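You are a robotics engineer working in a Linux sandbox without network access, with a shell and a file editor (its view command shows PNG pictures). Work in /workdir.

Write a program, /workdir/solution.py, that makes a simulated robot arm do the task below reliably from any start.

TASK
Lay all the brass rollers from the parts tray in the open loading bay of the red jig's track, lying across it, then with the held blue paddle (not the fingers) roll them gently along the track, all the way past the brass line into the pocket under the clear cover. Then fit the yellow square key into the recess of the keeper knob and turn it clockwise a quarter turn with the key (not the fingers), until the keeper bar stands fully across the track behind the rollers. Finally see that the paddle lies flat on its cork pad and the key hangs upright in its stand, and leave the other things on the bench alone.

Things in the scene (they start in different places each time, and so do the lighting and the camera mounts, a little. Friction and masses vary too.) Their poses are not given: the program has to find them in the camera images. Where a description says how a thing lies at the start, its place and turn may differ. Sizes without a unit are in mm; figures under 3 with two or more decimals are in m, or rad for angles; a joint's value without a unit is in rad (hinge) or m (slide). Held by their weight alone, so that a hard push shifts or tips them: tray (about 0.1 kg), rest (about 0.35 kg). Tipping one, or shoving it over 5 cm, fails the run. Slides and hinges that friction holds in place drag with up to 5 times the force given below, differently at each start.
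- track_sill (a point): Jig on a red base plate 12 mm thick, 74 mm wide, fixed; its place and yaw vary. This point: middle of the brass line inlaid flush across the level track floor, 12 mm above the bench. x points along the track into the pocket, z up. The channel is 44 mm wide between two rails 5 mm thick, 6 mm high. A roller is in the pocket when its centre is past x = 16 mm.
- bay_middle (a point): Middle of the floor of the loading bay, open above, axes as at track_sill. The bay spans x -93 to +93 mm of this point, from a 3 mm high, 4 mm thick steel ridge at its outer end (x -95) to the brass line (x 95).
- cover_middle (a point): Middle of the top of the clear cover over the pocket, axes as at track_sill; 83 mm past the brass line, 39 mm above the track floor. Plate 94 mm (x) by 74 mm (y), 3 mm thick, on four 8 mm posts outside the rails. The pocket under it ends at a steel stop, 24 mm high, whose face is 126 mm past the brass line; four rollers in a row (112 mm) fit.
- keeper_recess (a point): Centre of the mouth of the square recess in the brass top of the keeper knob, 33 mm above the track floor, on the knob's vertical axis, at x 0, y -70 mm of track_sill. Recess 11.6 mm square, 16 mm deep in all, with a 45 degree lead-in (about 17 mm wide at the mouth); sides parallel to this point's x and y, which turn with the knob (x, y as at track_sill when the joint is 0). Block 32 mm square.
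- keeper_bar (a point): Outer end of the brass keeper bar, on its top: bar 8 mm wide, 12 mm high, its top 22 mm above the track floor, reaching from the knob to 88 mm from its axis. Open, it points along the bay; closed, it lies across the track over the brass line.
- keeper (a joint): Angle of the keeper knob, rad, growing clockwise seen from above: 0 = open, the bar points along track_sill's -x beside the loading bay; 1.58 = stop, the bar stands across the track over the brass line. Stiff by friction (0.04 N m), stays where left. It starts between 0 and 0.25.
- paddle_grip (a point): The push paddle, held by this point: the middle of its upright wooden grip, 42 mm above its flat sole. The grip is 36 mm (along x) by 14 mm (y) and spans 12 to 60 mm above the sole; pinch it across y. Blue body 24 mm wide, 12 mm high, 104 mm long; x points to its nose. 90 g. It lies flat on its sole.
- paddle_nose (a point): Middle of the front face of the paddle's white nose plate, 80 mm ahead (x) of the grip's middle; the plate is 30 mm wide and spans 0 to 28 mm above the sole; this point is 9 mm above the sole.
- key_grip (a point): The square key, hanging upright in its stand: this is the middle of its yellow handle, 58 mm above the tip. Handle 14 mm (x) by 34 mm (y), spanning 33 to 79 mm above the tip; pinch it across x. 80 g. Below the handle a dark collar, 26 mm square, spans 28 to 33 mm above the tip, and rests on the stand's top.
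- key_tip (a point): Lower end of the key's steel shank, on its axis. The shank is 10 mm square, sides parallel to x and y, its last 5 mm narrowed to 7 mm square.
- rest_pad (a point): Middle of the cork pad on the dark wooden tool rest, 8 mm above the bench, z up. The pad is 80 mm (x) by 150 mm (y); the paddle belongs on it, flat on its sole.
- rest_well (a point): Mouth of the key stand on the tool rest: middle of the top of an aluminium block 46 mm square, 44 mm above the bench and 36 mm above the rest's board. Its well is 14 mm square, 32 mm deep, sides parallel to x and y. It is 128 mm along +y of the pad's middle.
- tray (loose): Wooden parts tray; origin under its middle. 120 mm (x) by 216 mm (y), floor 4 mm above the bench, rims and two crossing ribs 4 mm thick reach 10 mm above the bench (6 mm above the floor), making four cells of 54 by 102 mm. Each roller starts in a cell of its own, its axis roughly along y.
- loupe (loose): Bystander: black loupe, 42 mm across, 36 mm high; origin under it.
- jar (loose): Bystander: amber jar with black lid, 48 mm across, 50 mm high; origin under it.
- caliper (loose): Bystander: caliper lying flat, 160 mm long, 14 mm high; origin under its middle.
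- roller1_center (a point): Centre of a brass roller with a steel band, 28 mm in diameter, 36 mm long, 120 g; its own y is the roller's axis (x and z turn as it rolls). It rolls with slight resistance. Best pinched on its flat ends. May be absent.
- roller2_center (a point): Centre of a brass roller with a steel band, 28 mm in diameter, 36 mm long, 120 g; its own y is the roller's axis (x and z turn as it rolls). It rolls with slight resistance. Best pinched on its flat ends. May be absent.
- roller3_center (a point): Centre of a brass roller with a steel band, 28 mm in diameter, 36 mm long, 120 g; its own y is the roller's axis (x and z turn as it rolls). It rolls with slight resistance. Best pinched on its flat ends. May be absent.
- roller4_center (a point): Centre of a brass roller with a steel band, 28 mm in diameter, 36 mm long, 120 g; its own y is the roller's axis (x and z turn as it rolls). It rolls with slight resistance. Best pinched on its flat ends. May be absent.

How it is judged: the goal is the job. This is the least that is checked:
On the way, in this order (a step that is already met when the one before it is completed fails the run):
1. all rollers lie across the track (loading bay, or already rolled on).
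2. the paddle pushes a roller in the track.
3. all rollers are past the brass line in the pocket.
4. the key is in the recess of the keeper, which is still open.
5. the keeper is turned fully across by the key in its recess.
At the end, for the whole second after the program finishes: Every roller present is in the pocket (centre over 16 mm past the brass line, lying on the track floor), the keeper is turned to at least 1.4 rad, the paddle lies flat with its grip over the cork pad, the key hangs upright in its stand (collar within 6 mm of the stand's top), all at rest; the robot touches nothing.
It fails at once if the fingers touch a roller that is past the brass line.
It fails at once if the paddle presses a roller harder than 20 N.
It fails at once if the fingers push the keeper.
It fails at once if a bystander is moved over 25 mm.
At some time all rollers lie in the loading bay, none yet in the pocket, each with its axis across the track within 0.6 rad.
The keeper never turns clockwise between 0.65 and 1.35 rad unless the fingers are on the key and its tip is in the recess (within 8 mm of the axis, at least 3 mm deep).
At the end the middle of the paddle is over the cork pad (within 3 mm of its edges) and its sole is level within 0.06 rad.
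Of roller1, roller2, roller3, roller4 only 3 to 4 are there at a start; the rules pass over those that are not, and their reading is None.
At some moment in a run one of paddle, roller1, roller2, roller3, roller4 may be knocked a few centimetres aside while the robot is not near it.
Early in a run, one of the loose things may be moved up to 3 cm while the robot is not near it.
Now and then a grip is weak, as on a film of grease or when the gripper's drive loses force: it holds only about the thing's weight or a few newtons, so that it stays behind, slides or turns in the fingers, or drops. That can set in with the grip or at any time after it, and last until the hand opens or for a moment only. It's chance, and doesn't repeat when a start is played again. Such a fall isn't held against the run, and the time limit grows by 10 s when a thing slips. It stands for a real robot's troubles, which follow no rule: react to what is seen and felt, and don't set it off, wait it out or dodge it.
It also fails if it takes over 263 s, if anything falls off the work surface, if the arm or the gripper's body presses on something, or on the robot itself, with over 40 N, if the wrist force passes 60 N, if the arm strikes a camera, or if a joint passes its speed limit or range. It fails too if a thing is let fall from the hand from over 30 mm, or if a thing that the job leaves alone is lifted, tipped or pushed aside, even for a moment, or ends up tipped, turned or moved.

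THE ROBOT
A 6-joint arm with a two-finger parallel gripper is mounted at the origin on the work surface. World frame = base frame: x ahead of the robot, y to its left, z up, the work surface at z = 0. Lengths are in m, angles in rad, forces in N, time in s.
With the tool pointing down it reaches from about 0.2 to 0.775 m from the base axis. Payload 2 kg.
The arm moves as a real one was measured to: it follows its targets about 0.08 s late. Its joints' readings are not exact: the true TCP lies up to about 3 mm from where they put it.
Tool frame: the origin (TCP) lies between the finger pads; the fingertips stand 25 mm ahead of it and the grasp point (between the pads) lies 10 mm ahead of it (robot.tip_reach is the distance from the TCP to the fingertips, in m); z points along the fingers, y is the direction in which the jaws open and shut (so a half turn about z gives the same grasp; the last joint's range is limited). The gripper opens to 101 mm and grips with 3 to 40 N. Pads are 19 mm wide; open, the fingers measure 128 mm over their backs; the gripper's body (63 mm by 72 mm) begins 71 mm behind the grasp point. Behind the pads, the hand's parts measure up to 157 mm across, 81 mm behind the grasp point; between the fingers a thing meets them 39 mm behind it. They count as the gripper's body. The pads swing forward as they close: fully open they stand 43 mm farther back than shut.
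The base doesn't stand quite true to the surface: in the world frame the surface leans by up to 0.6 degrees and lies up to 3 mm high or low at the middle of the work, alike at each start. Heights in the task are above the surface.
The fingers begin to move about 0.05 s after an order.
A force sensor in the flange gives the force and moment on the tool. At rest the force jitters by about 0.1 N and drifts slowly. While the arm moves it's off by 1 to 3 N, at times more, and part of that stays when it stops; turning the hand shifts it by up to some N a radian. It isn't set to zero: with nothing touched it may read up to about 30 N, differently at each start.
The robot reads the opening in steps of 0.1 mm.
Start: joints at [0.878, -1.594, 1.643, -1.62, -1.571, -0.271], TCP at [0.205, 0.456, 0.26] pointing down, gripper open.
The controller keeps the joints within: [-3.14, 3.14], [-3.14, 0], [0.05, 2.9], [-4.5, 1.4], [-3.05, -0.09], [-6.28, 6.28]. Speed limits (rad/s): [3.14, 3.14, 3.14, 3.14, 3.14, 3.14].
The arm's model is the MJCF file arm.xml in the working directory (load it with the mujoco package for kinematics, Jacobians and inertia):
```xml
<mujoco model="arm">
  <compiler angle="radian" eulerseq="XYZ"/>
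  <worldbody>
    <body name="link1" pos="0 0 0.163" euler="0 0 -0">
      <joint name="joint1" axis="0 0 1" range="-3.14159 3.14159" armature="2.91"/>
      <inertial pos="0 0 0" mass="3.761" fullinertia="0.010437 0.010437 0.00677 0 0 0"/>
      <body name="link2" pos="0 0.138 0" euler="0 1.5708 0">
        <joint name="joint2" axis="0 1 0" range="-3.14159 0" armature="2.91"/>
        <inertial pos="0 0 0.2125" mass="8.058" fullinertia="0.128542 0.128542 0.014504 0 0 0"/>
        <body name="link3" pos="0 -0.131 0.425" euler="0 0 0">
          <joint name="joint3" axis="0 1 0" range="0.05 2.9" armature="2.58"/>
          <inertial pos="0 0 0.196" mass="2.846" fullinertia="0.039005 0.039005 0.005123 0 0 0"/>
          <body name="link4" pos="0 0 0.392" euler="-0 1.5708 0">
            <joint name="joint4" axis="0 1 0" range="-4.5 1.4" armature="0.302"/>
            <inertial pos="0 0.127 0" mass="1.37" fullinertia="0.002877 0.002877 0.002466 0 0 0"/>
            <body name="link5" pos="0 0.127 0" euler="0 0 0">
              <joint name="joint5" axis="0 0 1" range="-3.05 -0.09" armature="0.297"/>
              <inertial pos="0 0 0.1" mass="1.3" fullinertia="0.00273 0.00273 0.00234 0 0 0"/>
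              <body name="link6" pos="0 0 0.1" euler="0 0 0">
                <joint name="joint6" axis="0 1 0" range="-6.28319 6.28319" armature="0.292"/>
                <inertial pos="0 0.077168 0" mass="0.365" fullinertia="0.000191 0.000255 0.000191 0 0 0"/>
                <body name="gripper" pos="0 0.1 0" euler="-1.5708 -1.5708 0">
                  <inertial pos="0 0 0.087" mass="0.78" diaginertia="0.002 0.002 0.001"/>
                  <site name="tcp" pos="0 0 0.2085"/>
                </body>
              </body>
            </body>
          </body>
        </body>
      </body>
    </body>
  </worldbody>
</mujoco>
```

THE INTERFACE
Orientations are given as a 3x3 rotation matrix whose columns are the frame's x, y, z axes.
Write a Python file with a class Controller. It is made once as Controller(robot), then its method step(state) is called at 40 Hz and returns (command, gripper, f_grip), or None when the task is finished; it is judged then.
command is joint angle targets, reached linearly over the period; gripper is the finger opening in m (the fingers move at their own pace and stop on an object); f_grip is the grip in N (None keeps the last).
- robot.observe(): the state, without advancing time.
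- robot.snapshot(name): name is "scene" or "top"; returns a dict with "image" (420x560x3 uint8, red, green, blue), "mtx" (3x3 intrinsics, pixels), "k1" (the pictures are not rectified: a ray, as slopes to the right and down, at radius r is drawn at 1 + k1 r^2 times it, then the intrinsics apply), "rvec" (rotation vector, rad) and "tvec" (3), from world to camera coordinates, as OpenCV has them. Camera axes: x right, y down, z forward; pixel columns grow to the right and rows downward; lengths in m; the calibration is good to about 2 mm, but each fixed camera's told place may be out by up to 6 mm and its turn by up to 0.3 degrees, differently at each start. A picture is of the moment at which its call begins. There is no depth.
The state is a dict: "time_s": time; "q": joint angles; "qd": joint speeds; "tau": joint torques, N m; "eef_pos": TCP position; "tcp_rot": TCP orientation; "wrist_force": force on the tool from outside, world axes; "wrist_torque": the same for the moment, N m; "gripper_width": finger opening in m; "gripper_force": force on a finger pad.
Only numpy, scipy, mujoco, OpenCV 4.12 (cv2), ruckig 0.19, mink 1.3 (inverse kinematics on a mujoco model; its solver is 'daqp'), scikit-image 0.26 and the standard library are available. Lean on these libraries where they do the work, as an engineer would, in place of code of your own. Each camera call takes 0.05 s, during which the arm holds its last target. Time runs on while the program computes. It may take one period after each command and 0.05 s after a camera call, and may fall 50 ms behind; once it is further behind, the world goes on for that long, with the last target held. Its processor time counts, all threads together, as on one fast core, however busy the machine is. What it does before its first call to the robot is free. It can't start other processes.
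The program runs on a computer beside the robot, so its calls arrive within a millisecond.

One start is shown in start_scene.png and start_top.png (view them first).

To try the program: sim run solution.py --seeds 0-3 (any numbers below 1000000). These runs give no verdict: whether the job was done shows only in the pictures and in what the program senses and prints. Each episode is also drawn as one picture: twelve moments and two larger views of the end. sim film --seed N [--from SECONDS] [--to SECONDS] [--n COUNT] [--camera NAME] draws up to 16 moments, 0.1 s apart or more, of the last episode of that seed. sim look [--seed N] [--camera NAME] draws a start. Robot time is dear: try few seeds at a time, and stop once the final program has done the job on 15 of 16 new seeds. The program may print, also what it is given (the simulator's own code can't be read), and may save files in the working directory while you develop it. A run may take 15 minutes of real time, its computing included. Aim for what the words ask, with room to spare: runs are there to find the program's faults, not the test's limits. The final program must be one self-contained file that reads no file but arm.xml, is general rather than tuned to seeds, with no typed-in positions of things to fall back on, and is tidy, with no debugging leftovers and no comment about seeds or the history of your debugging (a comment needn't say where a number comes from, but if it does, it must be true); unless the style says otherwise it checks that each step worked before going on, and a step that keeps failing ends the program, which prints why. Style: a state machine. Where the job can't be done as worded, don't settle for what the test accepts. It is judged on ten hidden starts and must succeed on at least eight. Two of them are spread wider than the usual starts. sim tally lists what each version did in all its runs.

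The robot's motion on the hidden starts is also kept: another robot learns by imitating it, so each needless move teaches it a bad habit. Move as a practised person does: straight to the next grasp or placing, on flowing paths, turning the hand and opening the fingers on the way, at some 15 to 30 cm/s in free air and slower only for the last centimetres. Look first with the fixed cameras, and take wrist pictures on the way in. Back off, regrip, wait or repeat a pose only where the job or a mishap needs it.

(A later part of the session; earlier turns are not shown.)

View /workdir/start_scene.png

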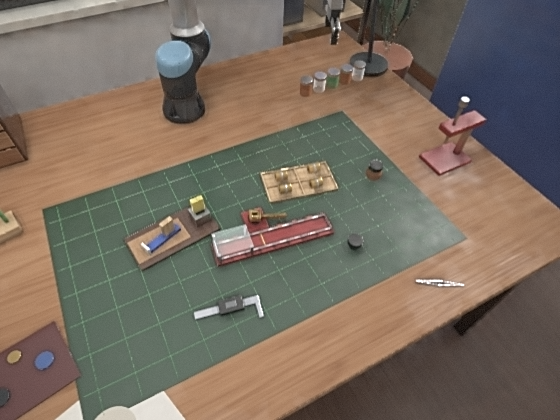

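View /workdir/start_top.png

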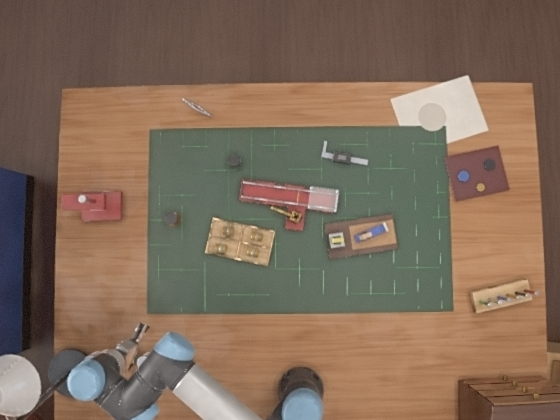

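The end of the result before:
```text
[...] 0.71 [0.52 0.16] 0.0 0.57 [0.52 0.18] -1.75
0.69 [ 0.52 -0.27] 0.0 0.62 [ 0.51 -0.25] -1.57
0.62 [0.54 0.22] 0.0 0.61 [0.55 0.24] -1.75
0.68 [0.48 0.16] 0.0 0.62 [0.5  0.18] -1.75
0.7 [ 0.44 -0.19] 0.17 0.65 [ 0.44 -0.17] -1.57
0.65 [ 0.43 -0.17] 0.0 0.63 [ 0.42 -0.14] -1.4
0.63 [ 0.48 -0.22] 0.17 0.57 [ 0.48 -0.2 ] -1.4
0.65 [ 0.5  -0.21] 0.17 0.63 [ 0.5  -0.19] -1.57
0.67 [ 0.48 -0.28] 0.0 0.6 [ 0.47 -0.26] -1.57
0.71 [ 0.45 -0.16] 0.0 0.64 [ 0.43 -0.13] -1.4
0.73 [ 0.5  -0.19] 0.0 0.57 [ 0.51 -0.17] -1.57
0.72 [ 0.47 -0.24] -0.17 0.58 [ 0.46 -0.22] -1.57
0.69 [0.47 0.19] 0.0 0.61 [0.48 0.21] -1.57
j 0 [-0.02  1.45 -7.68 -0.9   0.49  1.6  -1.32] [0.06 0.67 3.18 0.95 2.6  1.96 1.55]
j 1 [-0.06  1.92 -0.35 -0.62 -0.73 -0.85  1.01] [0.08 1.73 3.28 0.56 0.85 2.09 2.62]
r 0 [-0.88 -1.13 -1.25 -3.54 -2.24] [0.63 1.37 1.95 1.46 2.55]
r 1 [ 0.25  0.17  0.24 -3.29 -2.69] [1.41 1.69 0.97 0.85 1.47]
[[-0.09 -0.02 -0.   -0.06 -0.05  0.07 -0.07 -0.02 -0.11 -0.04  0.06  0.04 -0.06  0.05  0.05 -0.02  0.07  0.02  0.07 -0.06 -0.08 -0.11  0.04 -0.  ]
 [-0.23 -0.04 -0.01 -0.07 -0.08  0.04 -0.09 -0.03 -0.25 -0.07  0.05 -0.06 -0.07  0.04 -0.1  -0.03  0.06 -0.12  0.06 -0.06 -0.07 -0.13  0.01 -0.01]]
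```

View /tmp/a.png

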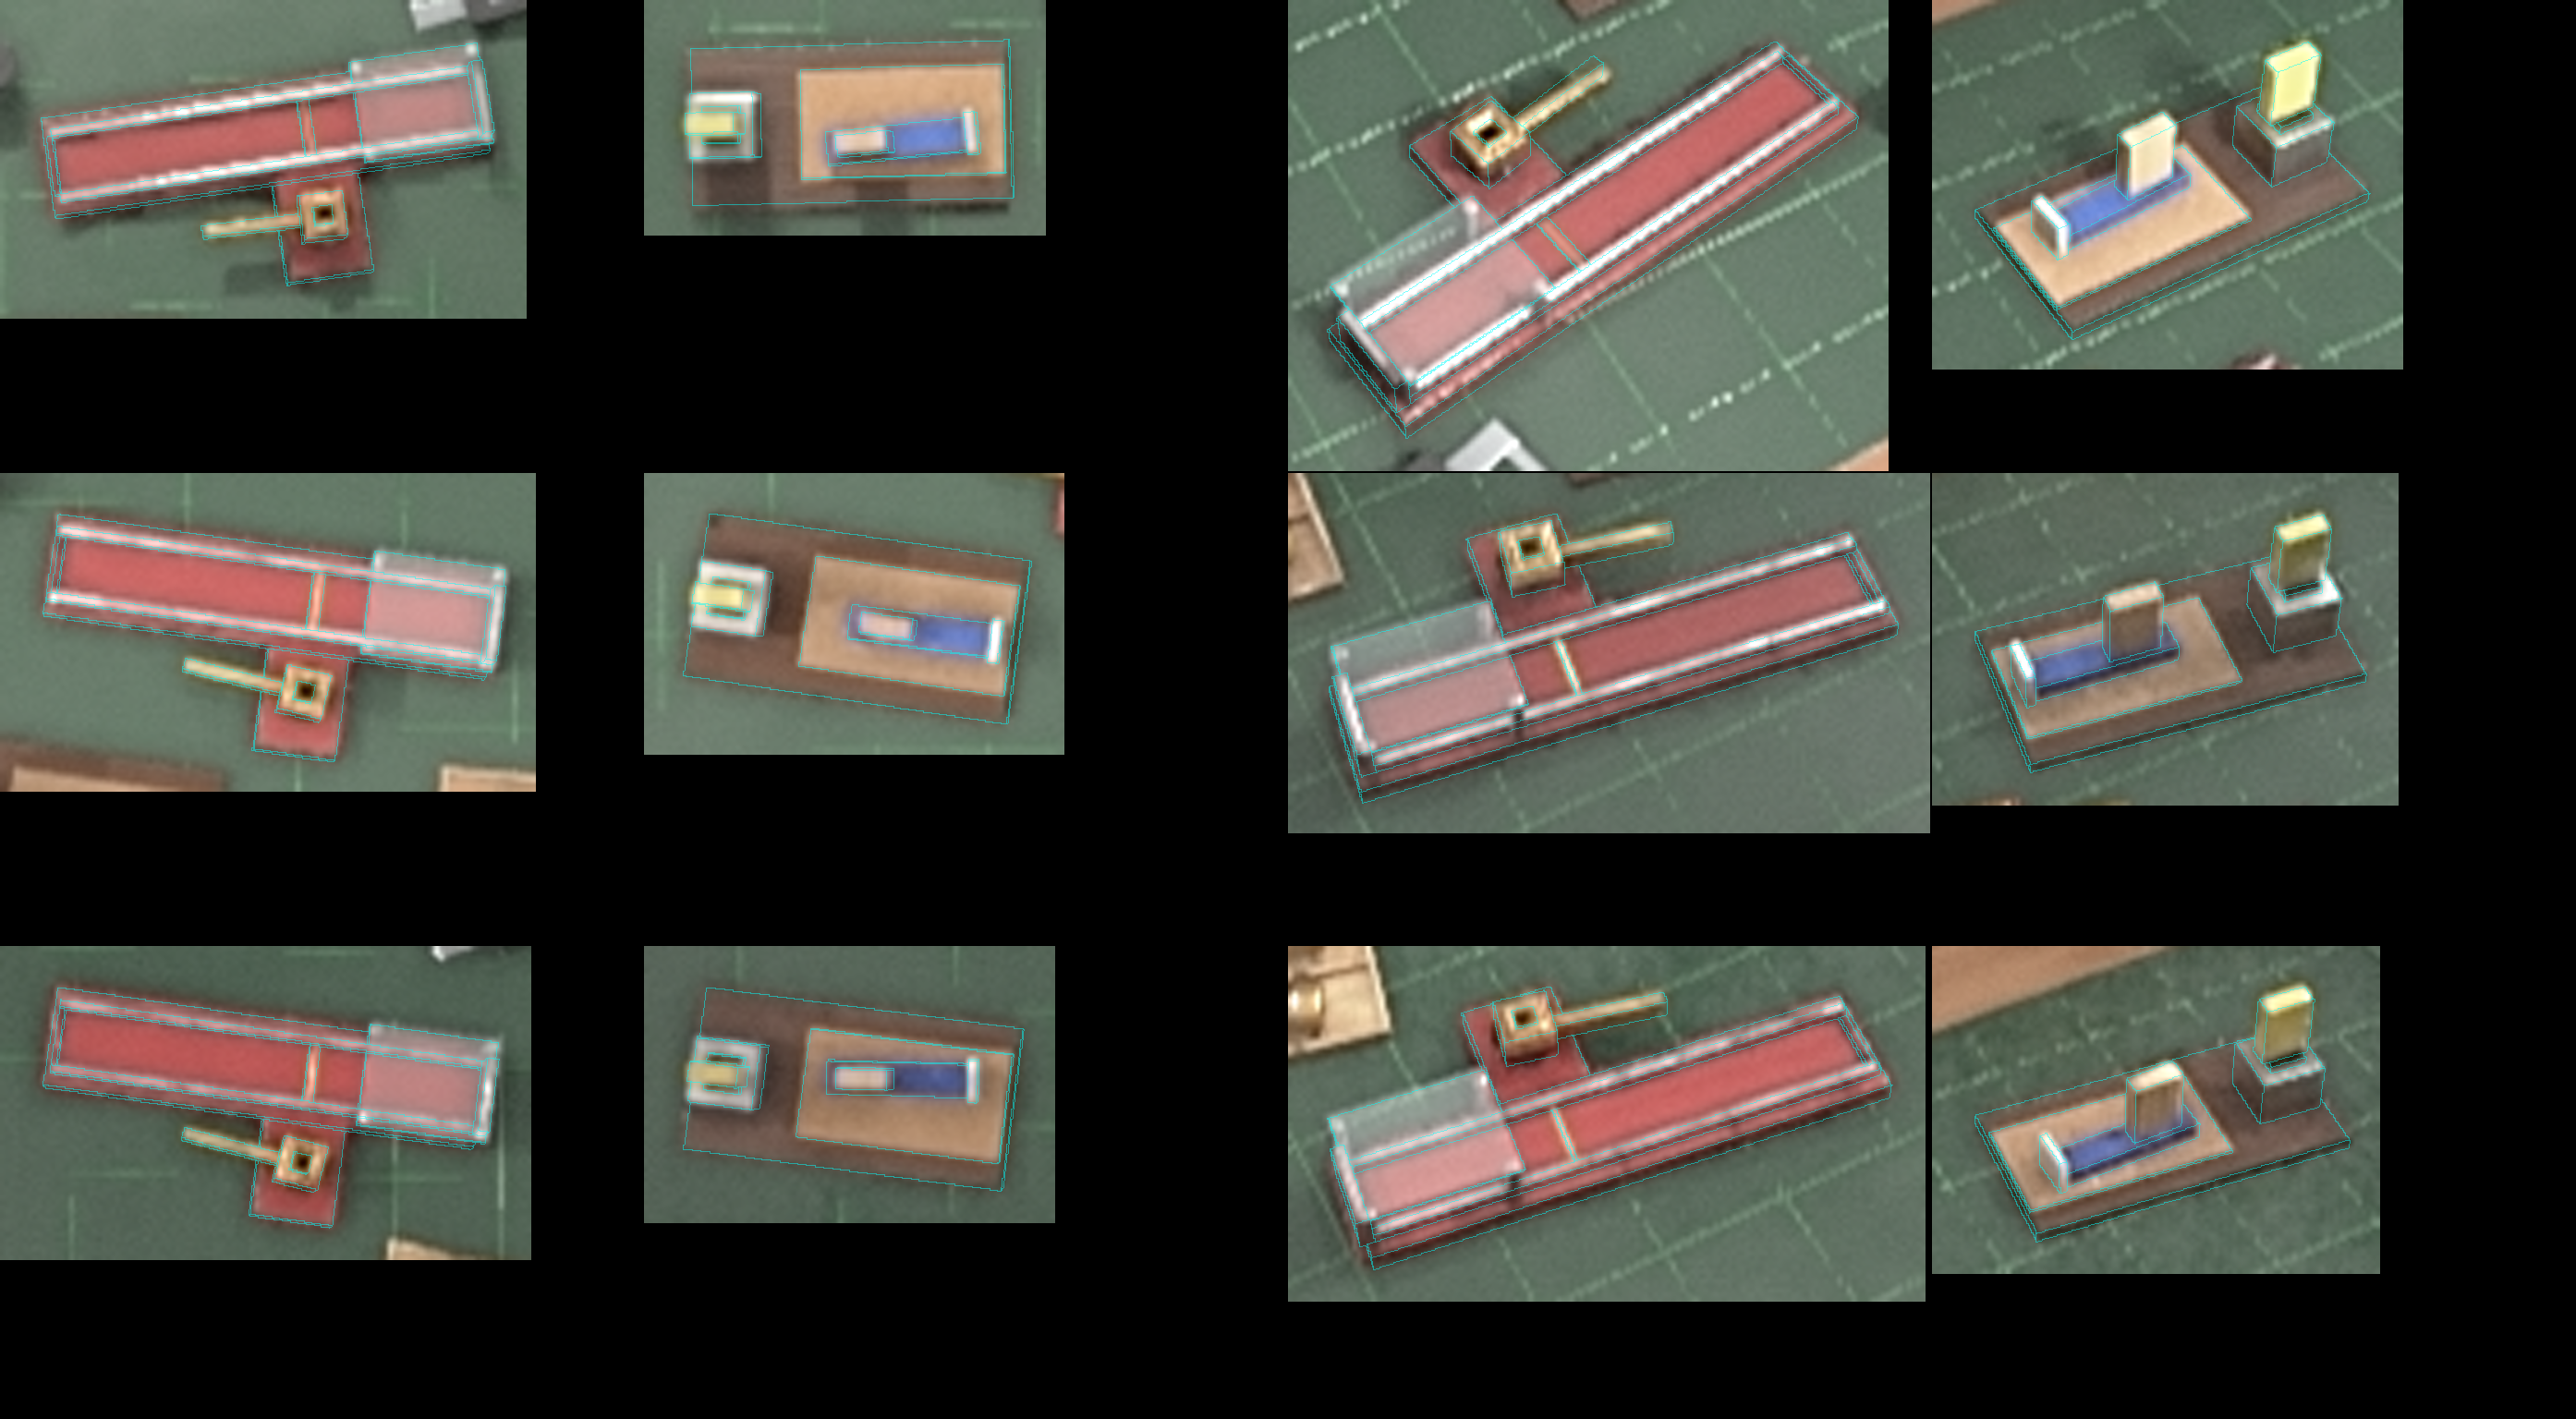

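```bash
cd /workdir; export OMP_NUM_THREADS=1 OPENBLAS_NUM_THREADS=1; cat > dev/t3.py <<'E'
from util import *; from vis import *
# hand frame: origin TCP, z UP, y jaw axis
def handT(st):
    T=np.eye(4);T[:3,:3]=st['tcp_rot']*[1,-1,-1];T[:3,3]=st['eef_pos'];return inverse(BENCH)@T
def cap(p=np.zeros(6)):
    r0,r1,r2,z1,z2,r3=np.array([39,37,28,322,352,39])+p
    return Shape(cone(r3,r3,290,z1,DARK,0),cone(r0,r1,z1,z2,SKY,1),cone(r1,r2,z2,360,SKY,2))
def body(p=np.zeros(8)):
    a,b,z0,c,d,z1,e,f=np.array([18,38,85,16,26,60,16,26])+p
    ring=lambda a,b,z:[(-a,-b,z),(a,-b,z),(a,b,z),(-a,b,z)]
    return Shape(Part(ring(c,d,z1),ring(a,b,z0),DARK,0),box(-a,a,-b,b,z0,145,GREY,1),box(-e,e,-f,f,145,175,DARK,2))
def shift(cam,T,p,at):
    o=T.copy();o[:3,3]+=cam.T[0,:3]*p[0]+cam.T[1,:3]*p[1];return o
if __name__=='__main__':
  ims=[];out={}
  for f in sorted(glob.glob('data/exp_*')):
    shots,log=pickle.load(open(f,'rb'))
    for i,s in enumerate(shots):
        if 10<=i<=14: continue
        T=handT(s['st'])
        for n,fn,k in (('top',cap,6),('scene',cap,6),('scene',body,8)):
            v=View(Camera(s[n]),s[n]['image'])
            u=v.camera.project(apply(T,[0,0,.36 if fn is cap else .17]))
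            if u[1]<15: continue
            S=fn()
            p,c=fit([v],lambda p:[(S,shift(v.camera,T,p,0))],[.0012]*2,(3,3,3,1.5,1.5,0,0))
            m=lambda p:[(fn(p[2:]),shift(v.camera,T,p,0))]
            p2,c=fit([v],m,[.0012]*2+[1.2]*k,(0,)*8,np.r_[p,np.zeros(k)])
            out.setdefault((n,fn.__name__),[]).append(np.r_[p*1e3,p2[:2]*1e3,p2[2:]])
            if len(ims)<32: ims.append(overlay(v.camera,s[n]['image'],m(p2),k=5,m=12))
  for k,a in out.items(): print(k);print(np.array(a));print(np.median(a,0))
  grid(ims,8,'/tmp/a.png')
E
python dev/t3.py
```

View /tmp/a.png

```text
('top', 'cap')
[[ -8.67   7.38  -7.35   6.33   3.5   -0.77   0.48  14.68   4.15   4.02]
 [ -8.24   5.78  -9.67   8.16   2.58  -0.03   2.27  -1.37  -1.63   1.64]
 [ -8.4    5.13  -7.26   8.27   4.14  -1.01   1.62  10.1   -0.04   5.46]
 [ -8.03  -2.72 -10.37  -0.15   5.56   0.66   4.34   1.22 -10.05   6.2 ]
 [ -7.57  -2.57 -10.52   0.18   4.95   1.28   4.14   4.95 -10.1    8.32]
 [-10.57   5.68 -11.31   7.81   3.24  -0.79   1.91  -5.25   2.47  -0.48]
 [-13.66   3.28 -15.08   3.46  -0.78   0.54   3.25  20.89   5.6   -0.22]
 [-14.09   2.74 -12.83   4.03   1.01  -0.22   2.34  14.01   3.51   3.41]
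 [ -9.58  -1.29 -12.63   1.26   1.8   -2.6   -0.07  20.45  -0.38  -3.56]
 [ -8.75  -0.45 -11.46   1.41   1.45  -1.95   0.67  16.37   0.13  -3.18]
 [ -9.86   4.03 -15.06   2.34   0.5    0.44   2.21  18.6    3.87  -0.11]
 [-11.02   4.2  -10.01   6.48  -0.55  -0.58   1.34 -18.66  -0.47   3.08]
 [ -7.99   6.57  -7.83   6.99   2.69   0.82   3.36   5.7    4.36   3.33]
 [-10.53   7.56  -9.35   9.84  -0.83   1.33   2.07   5.59   6.06   0.78]
 [ -2.98  -1.86  -0.36  -3.3    0.8   -0.61   1.05  13.42   7.71  -0.27]
 [ -2.8   -3.44  -3.13  -3.66  -1.01  -1.24   1.32   3.73   4.62   2.01]
 [ -3.07  -3.69  -4.15  -2.7    1.7   -2.07  -0.41  -7.45   8.09   2.44]
 [ -3.58  -5.17  -3.24  -5.6    1.51  -1.53   1.4   -8.08   5.6    1.94]
 [ -3.81  -5.13  -4.64  -4.41  -1.24  -4.46   1.73   1.39   8.8    0.55]
 [ -4.68  -3.96  -3.42  -3.87   0.8    0.51   1.71  -9.89  -6.05   2.61]
 [ -5.54  -5.78  -3.34  -5.85   1.17   1.42   0.99   9.46  -5.44   3.62]
 [ -5.84  -5.79  -3.31  -6.08   1.03   1.66   1.05   7.93  -5.84   3.77]
 [ -3.74  -5.58  -2.17  -6.02   0.76   1.81   1.97  14.25  -3.28   0.05]
 [ -0.99  -4.89  -1.48  -6.35   3.01   1.62   1.56  18.92  -3.55   2.73]
 [ -4.55  -5.79  -4.52  -6.87  -1.07   2.13   2.99  10.67   0.77   1.24]
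 [ -4.32  -5.13  -3.92  -4.4   -2.06  -0.03   2.26  -7.59   4.68   3.77]
 [ -1.29  -3.23  -0.38  -4.76   2.2   -2.26   1.87  14.21  13.8    3.  ]
 [ -4.69  -3.95  -4.88  -4.31   1.24  -2.05   2.    21.64   6.72   3.35]]
[-6.71 -2.65 -6.07 -1.43  1.2  -0.13  1.8   8.7   2.99  2.53]
('scene', 'body')
[[  2.26  -0.11  -0.12   2.51  -2.2   -4.41  26.62  -3.82   0.29  10.58  -0.19   6.66]
 [ -0.64   3.82   0.27   6.32  -2.87  -4.45  28.1   -0.68  -2.6   16.57   0.41   6.22]
 [  2.83   5.27   4.65   6.1   -2.16   0.08  26.58   1.22   1.17  20.     1.21  -2.1 ]
 [ -0.65   8.28   1.01   7.41  -3.48   8.09  15.18  -1.32  -9.82  13.64  -0.67  -3.42]
 [  4.8    5.35   3.2    5.88  14.72  -7.88  23.44  -6.05  -0.96  13.87   1.74   1.64]
 [  6.02   6.8    6.24   6.91  -4.84  21.42  24.38  -3.5  -17.35   0.29   0.24  -0.18]
 [  1.4   -0.54   3.99   4.86   6.15  -3.99  28.66  -5.87  -1.2   10.19   6.99   0.3 ]
 [ -4.92 -12.96  -4.66 -12.41  -2.28  -4.36  -2.01  -3.77  -3.06 -14.19   0.63  -1.94]
 [ -2.49 -12.68  -2.8  -10.17  -2.21  -4.18   1.1   -4.44  -4.69 -14.98  -0.83  -3.31]
 [  1.01   5.91   7.01   8.23  -6.11   0.97  23.88  -1.75  -5.11  19.01   1.77  -1.41]
 [  1.63   7.14   3.     6.39  -3.95  27.07  22.39  -3.67 -11.19   9.39  -0.82   1.26]
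 [  0.82   4.62   0.91   3.57  -1.89  -1.26  28.8   -1.87 -25.25 -10.16   0.45   4.32]
 [  2.35  10.51   4.07  12.32  -1.24   1.26  28.8    4.11  -1.89  27.55   0.43  -2.01]
 [  5.16  -4.1    2.04  -2.35  -6.6    0.67  20.18  -2.99  -1.06  12.09   2.03   2.41]
 [ -0.13  -3.21   2.72  -0.18  -3.12  -4.04  28.8   -3.02  -1.23  10.95   5.88  -1.05]
 [  1.79   1.08  -0.44   3.68  -4.9   -1.51  26.81   0.64 -15.05  -8.73  -4.27  -2.26]
 [  2.53   0.92   2.32   1.18   0.84  -0.92  16.03  -4.2  -21.93 -23.77   0.96  -1.63]
 [  5.92   2.95   5.25   2.05  15.1  -10.34  10.98 -14.34  -3.12  10.33   3.22  -0.21]
 [  6.72   1.53   6.49   2.83  -6.23  24.07  26.5   -4.49  -5.8   12.16  -1.15  -1.7 ]
 [  3.97  -4.3    5.71   1.29   9.1   -6.07  28.8   -5.47   0.84  10.6    6.59  -1.23]
 [ -5.27  -5.41  -6.72 -11.41   4.61  -3.74   4.57   1.92 -13.75 -22.82   2.94  -9.08]
 [ -1.11 -16.54  -0.93 -13.    -0.57  -3.96   3.34  -2.67  -2.02 -11.25  -1.    -5.11]
 [  8.75   2.16   9.99   2.84  -3.61  -5.93  27.9   -2.95  -1.96  17.1    1.61  -1.83]
 [  5.15   1.7    4.17   1.75  -1.49   5.18   7.23  -5.05 -10.8   10.32   1.14  -0.31]
 [  0.74  -3.54   2.38  -1.76  -3.86  -8.38  23.47  -2.67 -14.63   0.22  -1.04  -0.98]
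 [  4.73   1.21   2.29   3.07  -3.74  -3.69  28.8    5.15 -24.4   -4.38  -2.35  -7.37]]
[ 2.03  1.37  2.55  2.83 -2.25 -3.72 24.13 -3.01 -3.9  10.33  0.54 -1.32]
('scene', 'cap')
[[  2.14   1.42   1.72  -2.52   1.54  -1.76   2.59 -11.24  -0.32   0.54]
 [  2.41   0.58   1.12  -2.84   1.56  -1.42   2.11 -12.     0.55  -0.5 ]
 [  3.24   4.47   1.98  -1.63  -1.21  -0.52   2.8  -11.37  -0.12   0.67]
 [  1.85   1.04   2.71  -0.9   -2.13  -0.37   1.81  -7.25   0.61  -0.  ]
 [ -0.73   2.94  -0.61   0.74  -1.01   3.22   2.46  -6.07   0.94  -0.92]
 [  1.38   1.5    0.36   0.97  -5.31   3.21   2.75  -8.28   1.32  -0.58]
 [  2.16   0.55   3.12  -0.86  -3.89  -0.39   1.44  -7.6    1.37   1.72]
 [ -5.87   2.6  -10.48   4.52  -3.05  14.51   7.24  -4.11  -0.11 -10.13]
 [  2.8    3.54   1.82  -0.75  -4.34  -0.61   3.04 -10.56  -0.3    2.86]
 [  6.57   0.62   7.21  -3.52  -2.9    3.52  -2.18  -8.73   0.74  -7.63]
 [  1.98  -2.94   1.61  -2.81  -0.29  -1.44   2.3   -2.47   0.91   1.6 ]
 [  2.91  -4.96   3.19  -6.08   0.11  -0.64   2.46  -7.48   1.73   1.04]
 [  2.88  -5.08   2.86  -6.08  -0.6   -0.79   2.4   -7.41   1.41  -0.61]
 [  4.34  -3.57   3.61  -4.83  -0.08  -0.81   3.05  -7.95   0.88   0.09]
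 [  4.58  -3.95   5.61  -3.16  -7.7    0.15   3.88  -5.     1.31  -0.19]
 [  3.15  -3.46   5.19  -3.34  -7.62  -0.08   3.02  -4.84   1.08   1.56]
 [  4.81  -3.97   6.5   -3.47  -6.59   0.01   2.44  -3.37   2.12   1.52]
 [  5.5   -4.71   6.72  -4.51  -5.61  -0.42   1.73  -4.68   1.34   1.52]
 [  2.48  -2.64   5.13   0.31  -4.91   4.19   1.55   3.29   5.7    1.  ]
 [  2.91  -2.46   3.89  -4.68  -4.05   0.11   2.35  -7.15   0.73   2.7 ]
 [  6.32  -6.28   6.31  -5.65   2.01   0.22   3.23  -1.45   3.26   0.42]
 [  2.94  -8.5    3.03  -6.82   0.52  -1.17   3.38  -0.01   2.25   1.3 ]]
[ 2.89 -2.55  3.08 -3.   -2.52 -0.38  2.46 -7.2   1.01  0.6 ]
```

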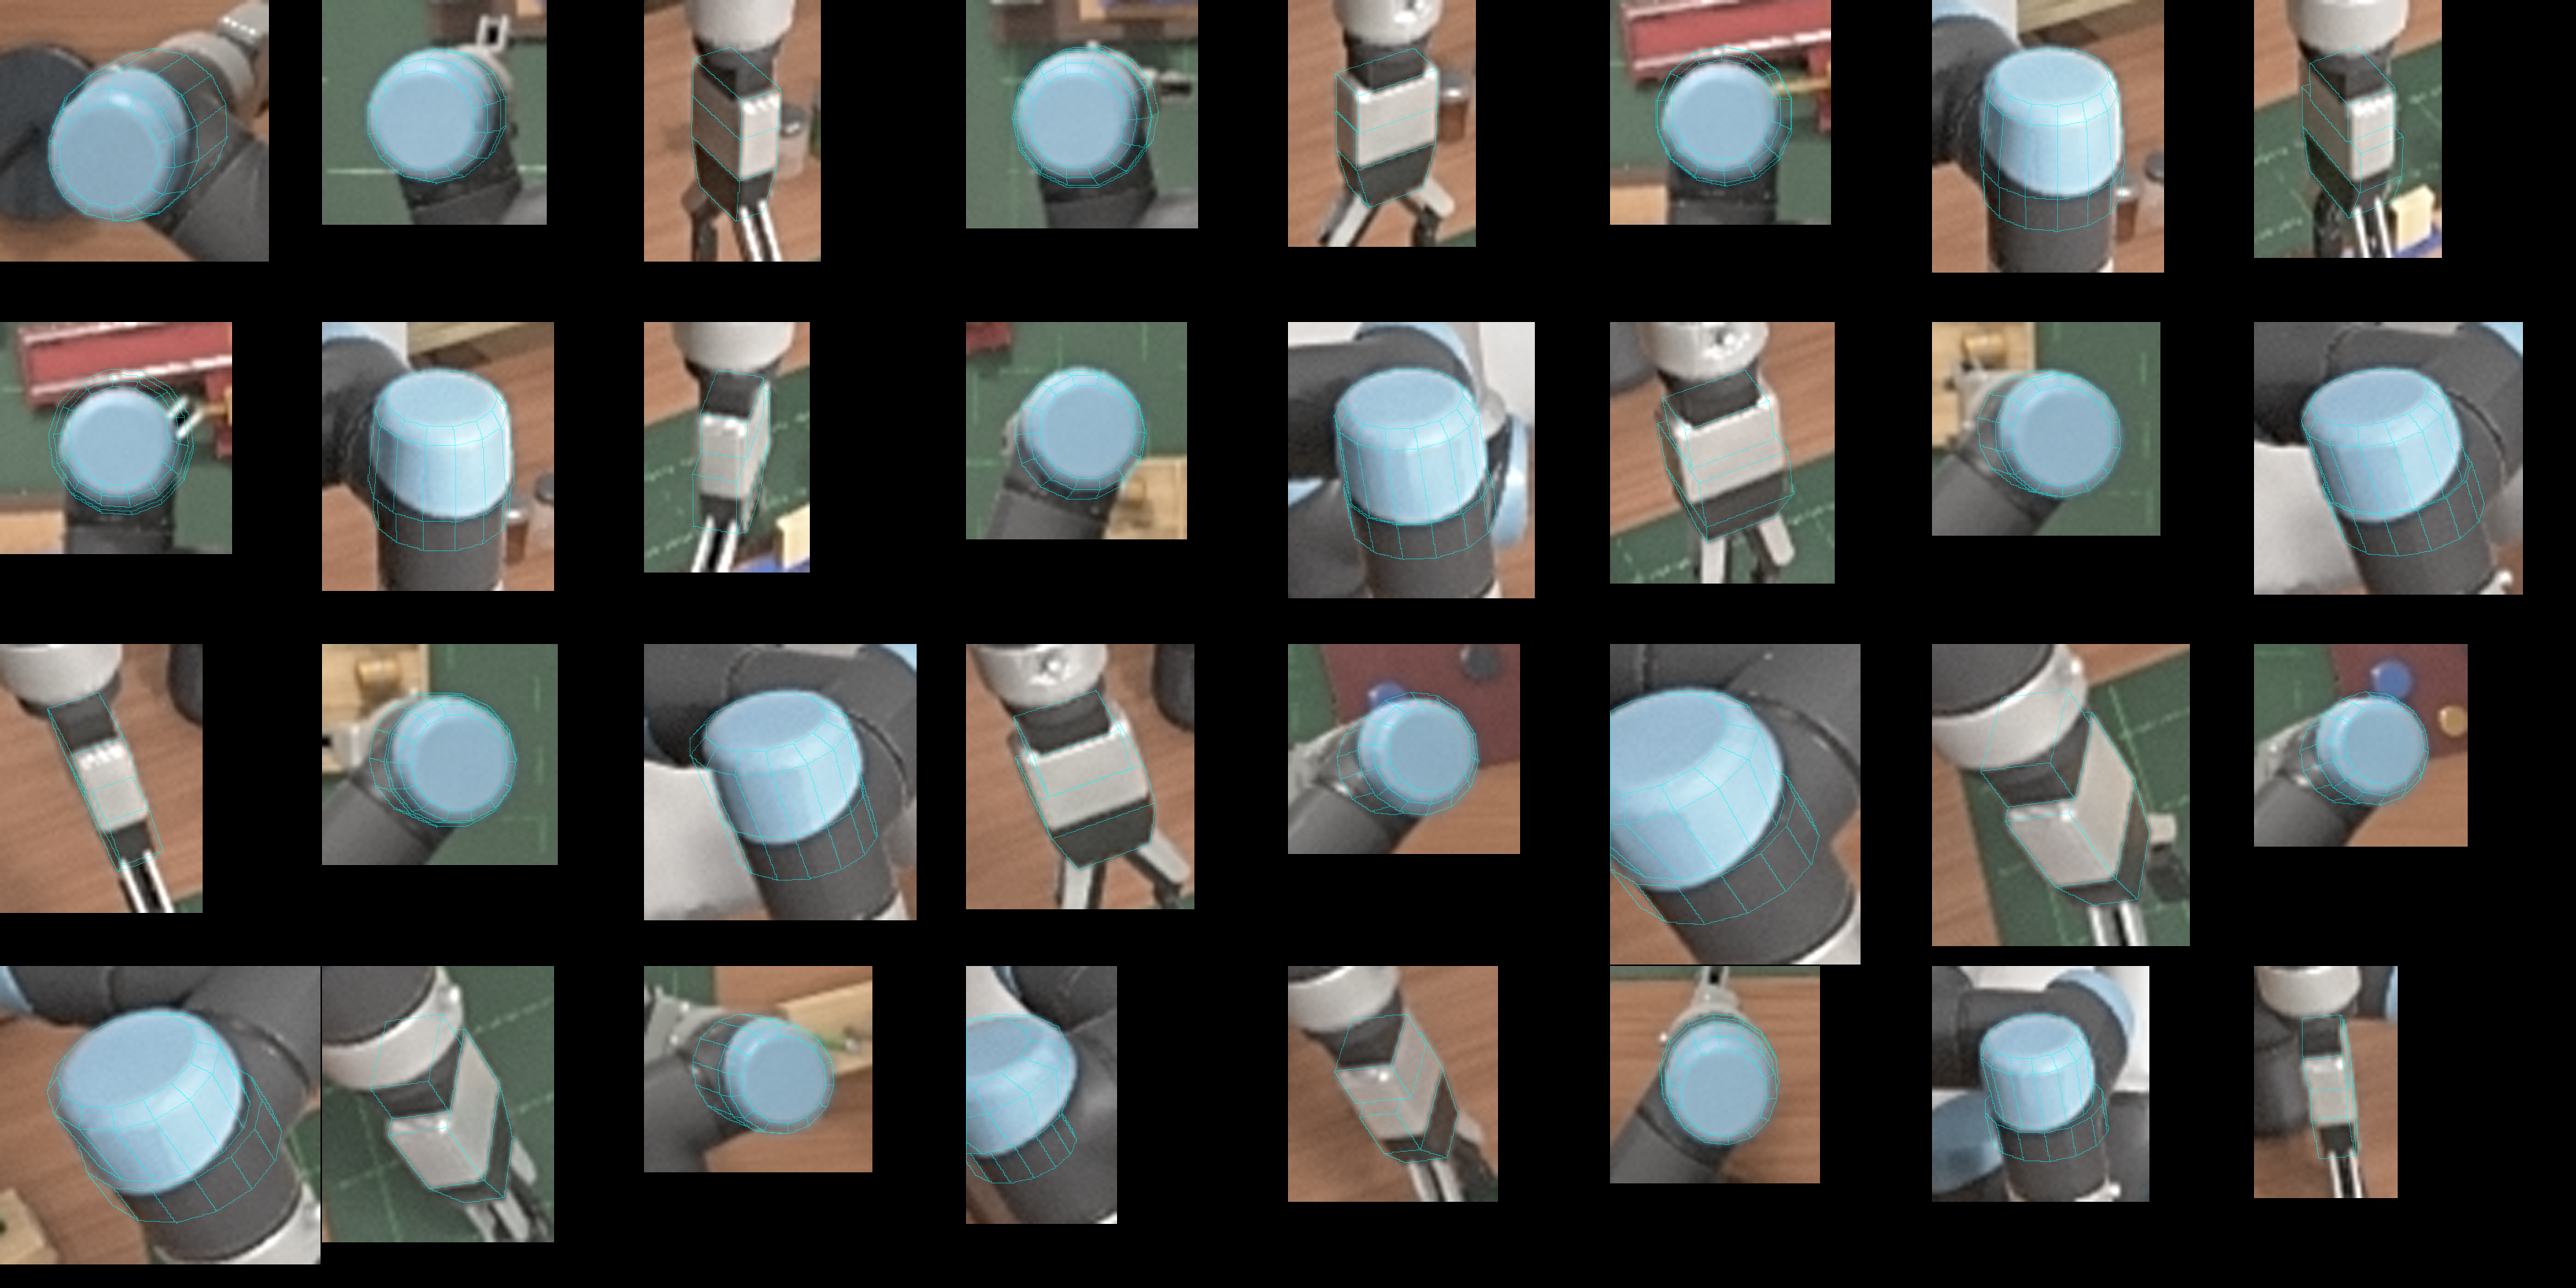

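```bash
cd /workdir; export OMP_NUM_THREADS=1 OPENBLAS_NUM_THREADS=1; sed -i 's/ridge = 0.01 \* gain \*\* 2/ridge = 0.15 * gain ** 2/' dev/vis.py; cat > dev/t3.py <<'E'
from util import *; from vis import *
m_=mujoco.MjModel.from_xml_path('/workdir/arm.xml');d_=mujoco.MjData(m_)
def handT(st):
    T=np.eye(4);T[:3,:3]=st['tcp_rot']*[1,-1,-1];T[:3,3]=st['eef_pos'];return inverse(BENCH)@T
def capT(st):
    d_.qpos[:]=st['q'];mujoco.mj_kinematics(m_,d_);R=d_.body('link5').xmat.reshape(3,3)
    T=np.eye(4);T[:3,:3]=np.c_[R[:,0],R[:,2],-R[:,1]];T[:3,3]=st['eef_pos'];return inverse(BENCH)@T
def cap(p=np.zeros(6)):
    r0,r1,r2,z1,z2,k=np.array([38.5,36.5,30.5,320,353,6])+p
    c=cone(r0,r1,z1,z2,SKY,1,16);c.corners[:16,2]-=c.corners[:16,1]*k/38
    return Shape(c,cone(r1,r2,z2,360,SKY,2,16))
def body(p=np.zeros(9)):
    a,b,z0,c,d,z1,e,f,z2=np.array([15.5,34,107,13,24,72,15,25,162])+p
    ring=lambda a,b,z:[(-a,-b,z),(a,-b,z),(a,b,z),(-a,b,z)]
    return Shape(Part(ring(c,d,z1),ring(a,b,z0),DARK,0),box(-a,a,-b,b,z0,162,GREY,1),box(-e,e,-f,f,162,z2+25,DARK,2))
def shift(cam,T,p,at):
    o=T.copy();o[:3,3]+=cam.T[0,:3]*p[0]+cam.T[1,:3]*p[1];return o
if __name__=='__main__':
  ims=[];out={}
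  for f in sorted(glob.glob('data/exp_*')):
    shots,log=pickle.load(open(f,'rb'))
    for i,s in enumerate(shots):
        if 9<=i<=14: continue
        for n,fn,k in (('top',cap,6),('scene',cap,6),('scene',body,9)):
            T=(capT if fn is cap else handT)(s['st'])
            v=View(Camera(s[n]),s[n]['image'])
            u=v.camera.project(apply(T,[0,0,.36 if fn is cap else .17]))
            if u[1]<15 or u[0]<30: continue
            S=fn()
            p,c=fit([v],lambda p:[(S,shift(v.camera,T,p,0))],[.0012]*2,(3,3,3,1.5,1.5,0,0))
            m=lambda p:[(fn(p[2:]),shift(v.camera,T,p,0))]
            p2,c=fit([v],m,[.0012]*2+[1.2]*k,(0,)*5,np.r_[p,np.zeros(k)])
            out.setdefault((n,fn.__name__),[]).append(np.r_[p*1e3,p2[:2]*1e3,p2[2:]])
            if len(ims)<24: ims.append(overlay(v.camera,s[n]['image'],m(np.r_[p,np.zeros(k)]),k=4,m=12))
  for k,a in out.items(): print(k);print(np.array(a));print(np.median(a,0))
  grid(ims,8,'/tmp/a.png')
E
python dev/t3.py
```

View /tmp/a.png

```text
('top', 'cap')
[[ -9.35   8.26  -9.4    7.69   2.22  -0.89  -1.34   9.97   0.82   8.49]
 [ -8.7    5.72  -8.4    6.54   1.66   1.26   0.26   1.34  -2.44   7.94]
 [ -8.61   4.76  -8.08   6.05   3.04   1.5    0.61  -9.38  -1.65   9.44]
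 [-10.8   -0.32 -12.28   1.94   1.41   0.06   4.21 -10.53   0.65  -2.88]
 [-10.73  -0.43 -12.44   2.01   1.65  -0.64   3.89 -10.84   2.3   -3.16]
 [-11.43   5.41 -12.56   6.45   0.88   1.45   0.65  13.7    1.07   4.15]
 [-14.16   2.84 -14.01   3.88  -0.18   1.85   1.09   6.81  -2.04  14.51]
 [-14.52   2.51 -15.33   3.51   0.15   1.96   1.18 -12.25   0.74   6.8 ]
 [-13.84   3.76 -14.78   4.34   0.69   0.18  -0.84  10.07   3.49  16.65]
 [-14.77   2.55 -14.75   2.2    0.08  -0.12  -0.39  10.38   4.38  15.18]
 [-10.85   5.36  -9.96   7.12   0.78  -0.52  -1.36  -6.29  -2.5    2.89]
 [ -9.12   7.67  -9.1    7.58   0.62  -0.15  -0.93   6.34   4.35   7.99]
 [-10.35   7.72  -9.56   9.08   1.     1.52  -0.11   2.02   2.85   3.77]
 [ -2.99  -1.27  -0.78  -3.38   1.07  -0.76  -1.44  14.41   7.4    9.2 ]
 [ -2.98  -3.29  -1.85  -3.61   0.35   0.66  -1.01   7.56   3.72   1.86]
 [ -3.3   -3.53  -3.17  -3.36   1.67  -0.54  -0.85  -5.86   5.18  -4.91]
 [ -4.03  -5.19  -3.72  -4.39   0.29   1.11  -0.26  14.55  -0.96  -0.03]
 [ -4.12  -5.05  -3.91  -4.02   0.24   0.79  -0.11  12.04   4.12   5.35]
 [ -4.12  -5.25  -3.84  -4.47   2.25   1.1   -0.34  -2.6   -2.92  -4.34]
 [ -7.46  -6.53  -5.86  -7.42   2.71   2.35  -0.23 -16.31  -1.51  -6.96]
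 [ -7.96  -6.92  -5.06  -7.47   3.58   2.5   -0.88 -17.89  -3.92  -6.27]
 [ -3.54  -6.06  -2.33  -6.94   0.85  -0.13  -1.19   7.52   1.67  12.27]
 [ -4.55  -6.31  -2.13  -6.67   0.41  -0.54  -1.85   6.15   2.39  12.56]
 [ -3.69  -4.03  -3.21  -3.85   0.97   1.38  -0.35  -0.89  -4.19  -2.01]
 [ -2.23  -2.6   -2.04  -3.48   0.79  -0.69  -1.27   5.77   7.28   1.96]
 [ -4.49  -4.1   -6.51  -3.78  -3.32  -1.14  -0.54   6.65   6.3    6.6 ]]
[-8.28 -0.85 -7.3  -0.71  0.87  0.42 -0.37  5.96  1.37  4.75]
('scene', 'body')
[[ -0.32  -1.69  -0.25  -3.58   0.12   0.39  -2.07   0.82  -0.12  -3.84   0.03  -0.77  -3.21]
 [  0.44  -1.94   0.4   -4.19  -0.27  -0.31  -3.43   2.39   1.18  -6.64  -1.02  -2.52  -6.64]
 [  1.22  -2.92   1.56  -2.73   0.58  -0.09  -1.49   1.23  -1.82  -4.32   1.14  -1.71   1.94]
 [  2.67  -8.99   2.73  -3.25  -0.94   1.48  -0.43   1.21  12.4   14.42   0.7   -3.62   8.81]
 [  2.1   -2.59   1.96  -1.89  -0.64  -0.03  -1.68   4.34   3.33  -2.13  -1.94  -2.77   4.06]
 [  2.49  -1.76   4.79   4.11   0.5    0.65   6.71  -0.79  -3.53   1.69   0.09 -11.6    4.7 ]
 [  2.53  -1.06   4.48   2.55  -7.78   0.71  -2.4   -8.25   2.91  -8.77  -9.    -1.     2.75]
 [  3.85  -6.19   0.89  -5.25   1.42  -3.81  -8.08   3.59  -7.44   0.22   4.29  -3.39  -0.32]
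 [  3.4   -2.17   2.64   0.13   0.05  -2.37  -3.31   1.26  -0.6   -3.13   1.22  -4.1    3.31]
 [  0.59  -6.93   2.47   4.74   0.05  -7.59  -0.35  -0.3   -8.05  -0.93  -1.2  -14.11   9.77]
 [  0.31  -2.27   0.92   1.58   0.89   2.05   5.26   1.75 -17.67 -11.33   0.06 -10.42  -2.5 ]
 [  3.16  -4.36   2.48  -3.01  -0.11   0.85   0.09   2.53  -3.52  -5.15   0.18  -3.08   4.65]
 [  2.3   -6.38   1.91  -7.13  -1.86   2.51   0.3    1.61   0.03  -2.45   0.51  -3.97  -6.76]
 [  2.55  -5.88   2.72  -6.53   1.44   0.18   1.14  -0.66   1.26  -7.92  -1.79  -1.95  -0.46]
 [  3.22  -6.92   3.73  -5.71  -0.23  -0.16  -0.03   2.8   -1.8   -2.03   1.43  -5.53   6.36]
 [  3.8   -8.25   3.32  -7.14   2.43   0.67  -1.64   0.53  -1.18  -2.86   0.44  -2.71   9.14]
 [  2.18  -5.22   3.28  -4.19   2.15  -1.31   3.46   0.44   1.35  -4.24  -1.18  -1.8    5.84]
 [  4.55  -4.86   7.16   1.25  -1.73  -7.47   1.59  -0.4   -2.89   1.78  -1.55 -15.8    6.35]
 [  4.59  -3.13   5.35  -1.95   2.4    0.38   4.83  -5.05   3.85  -7.49  -3.83  -1.46  -4.82]
 [  5.43  -5.86   5.57  -3.32   1.33  -0.83  -1.4    0.35   0.05  -2.56   0.32  -4.54   3.68]
 [  6.59  -4.51   5.99  -3.28  -0.17  -1.5   -2.47   0.41  -0.35  -3.96   0.45  -4.69   2.87]
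 [  4.27  -3.68   3.83  -0.5    1.42  -2.16   3.33  -1.42 -14.88 -11.85  -1.5  -13.62   9.13]
 [  1.38   4.59   2.48  -1.72  -1.86  -3.97   1.65   0.53  -8.83  -7.45  -0.27   3.52 -12.74]
 [  3.22  -8.93   3.58  -9.43  -0.55   1.12  -3.14   1.62   0.65  -4.86   1.98  -1.7    6.57]]
[ 2.61 -4.43  2.72 -3.13  0.05 -0.06 -0.39  0.67 -0.48 -3.9   0.08 -3.24  3.5 ]
('scene', 'cap')
[[ 1.79 -1.61  1.28 -2.86  0.76 -0.78 -0.48  6.15 -0.04  9.13]
 [ 1.83 -1.6   1.25 -2.84  0.81 -0.78 -0.38  6.    0.09  8.84]
 [ 1.32 -0.45  1.64 -2.    0.94 -0.12 -0.36  6.57 -0.89  9.28]
 [ 1.91 -0.18  2.83 -1.12  0.13 -0.51 -1.03  6.48 -0.19 10.08]
 [ 1.97 -0.17  2.8  -1.21  0.26 -0.42 -1.15  6.46 -0.41 10.03]
 [ 1.25 -0.28  2.09 -0.89 -0.31 -0.33  0.57  7.67 -0.96 11.11]
 [ 2.28 -2.02 -0.45 -1.86 -0.18 -2.54  0.43  6.45 -0.34  9.2 ]
 [ 3.06 -3.15  0.83 -2.36  0.87 -1.8   0.91  8.51  0.91 10.37]
 [ 3.12 -6.02  2.77 -6.18  0.61 -0.15 -0.18  5.54  0.56  7.62]
 [ 3.1  -5.99  2.65 -6.17  1.11 -0.5  -0.19  7.29  0.47  9.03]
 [ 3.45 -4.75  3.47 -5.15  0.93 -0.04  0.19  4.93 -0.33  6.63]
 [ 4.44 -3.67  5.8  -3.32  0.02 -0.41  1.17  8.52 -0.02 10.54]
 [ 4.54 -3.62  5.61 -3.31 -0.   -0.6   1.05  8.22 -0.14 10.29]
 [ 3.73 -4.41  4.07 -4.75  0.02 -0.51  0.19  7.64 -0.81 10.41]
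 [ 1.8  -6.29  1.   -5.8   0.51 -1.57  1.55  8.43  0.13 10.07]
 [ 2.05 -7.76  2.03 -7.18  0.76 -1.03  1.02  8.27  0.8  10.63]]
[ 2.16 -3.38  2.37 -3.08  0.56 -0.51  0.19  6.93 -0.09 10.05]
```

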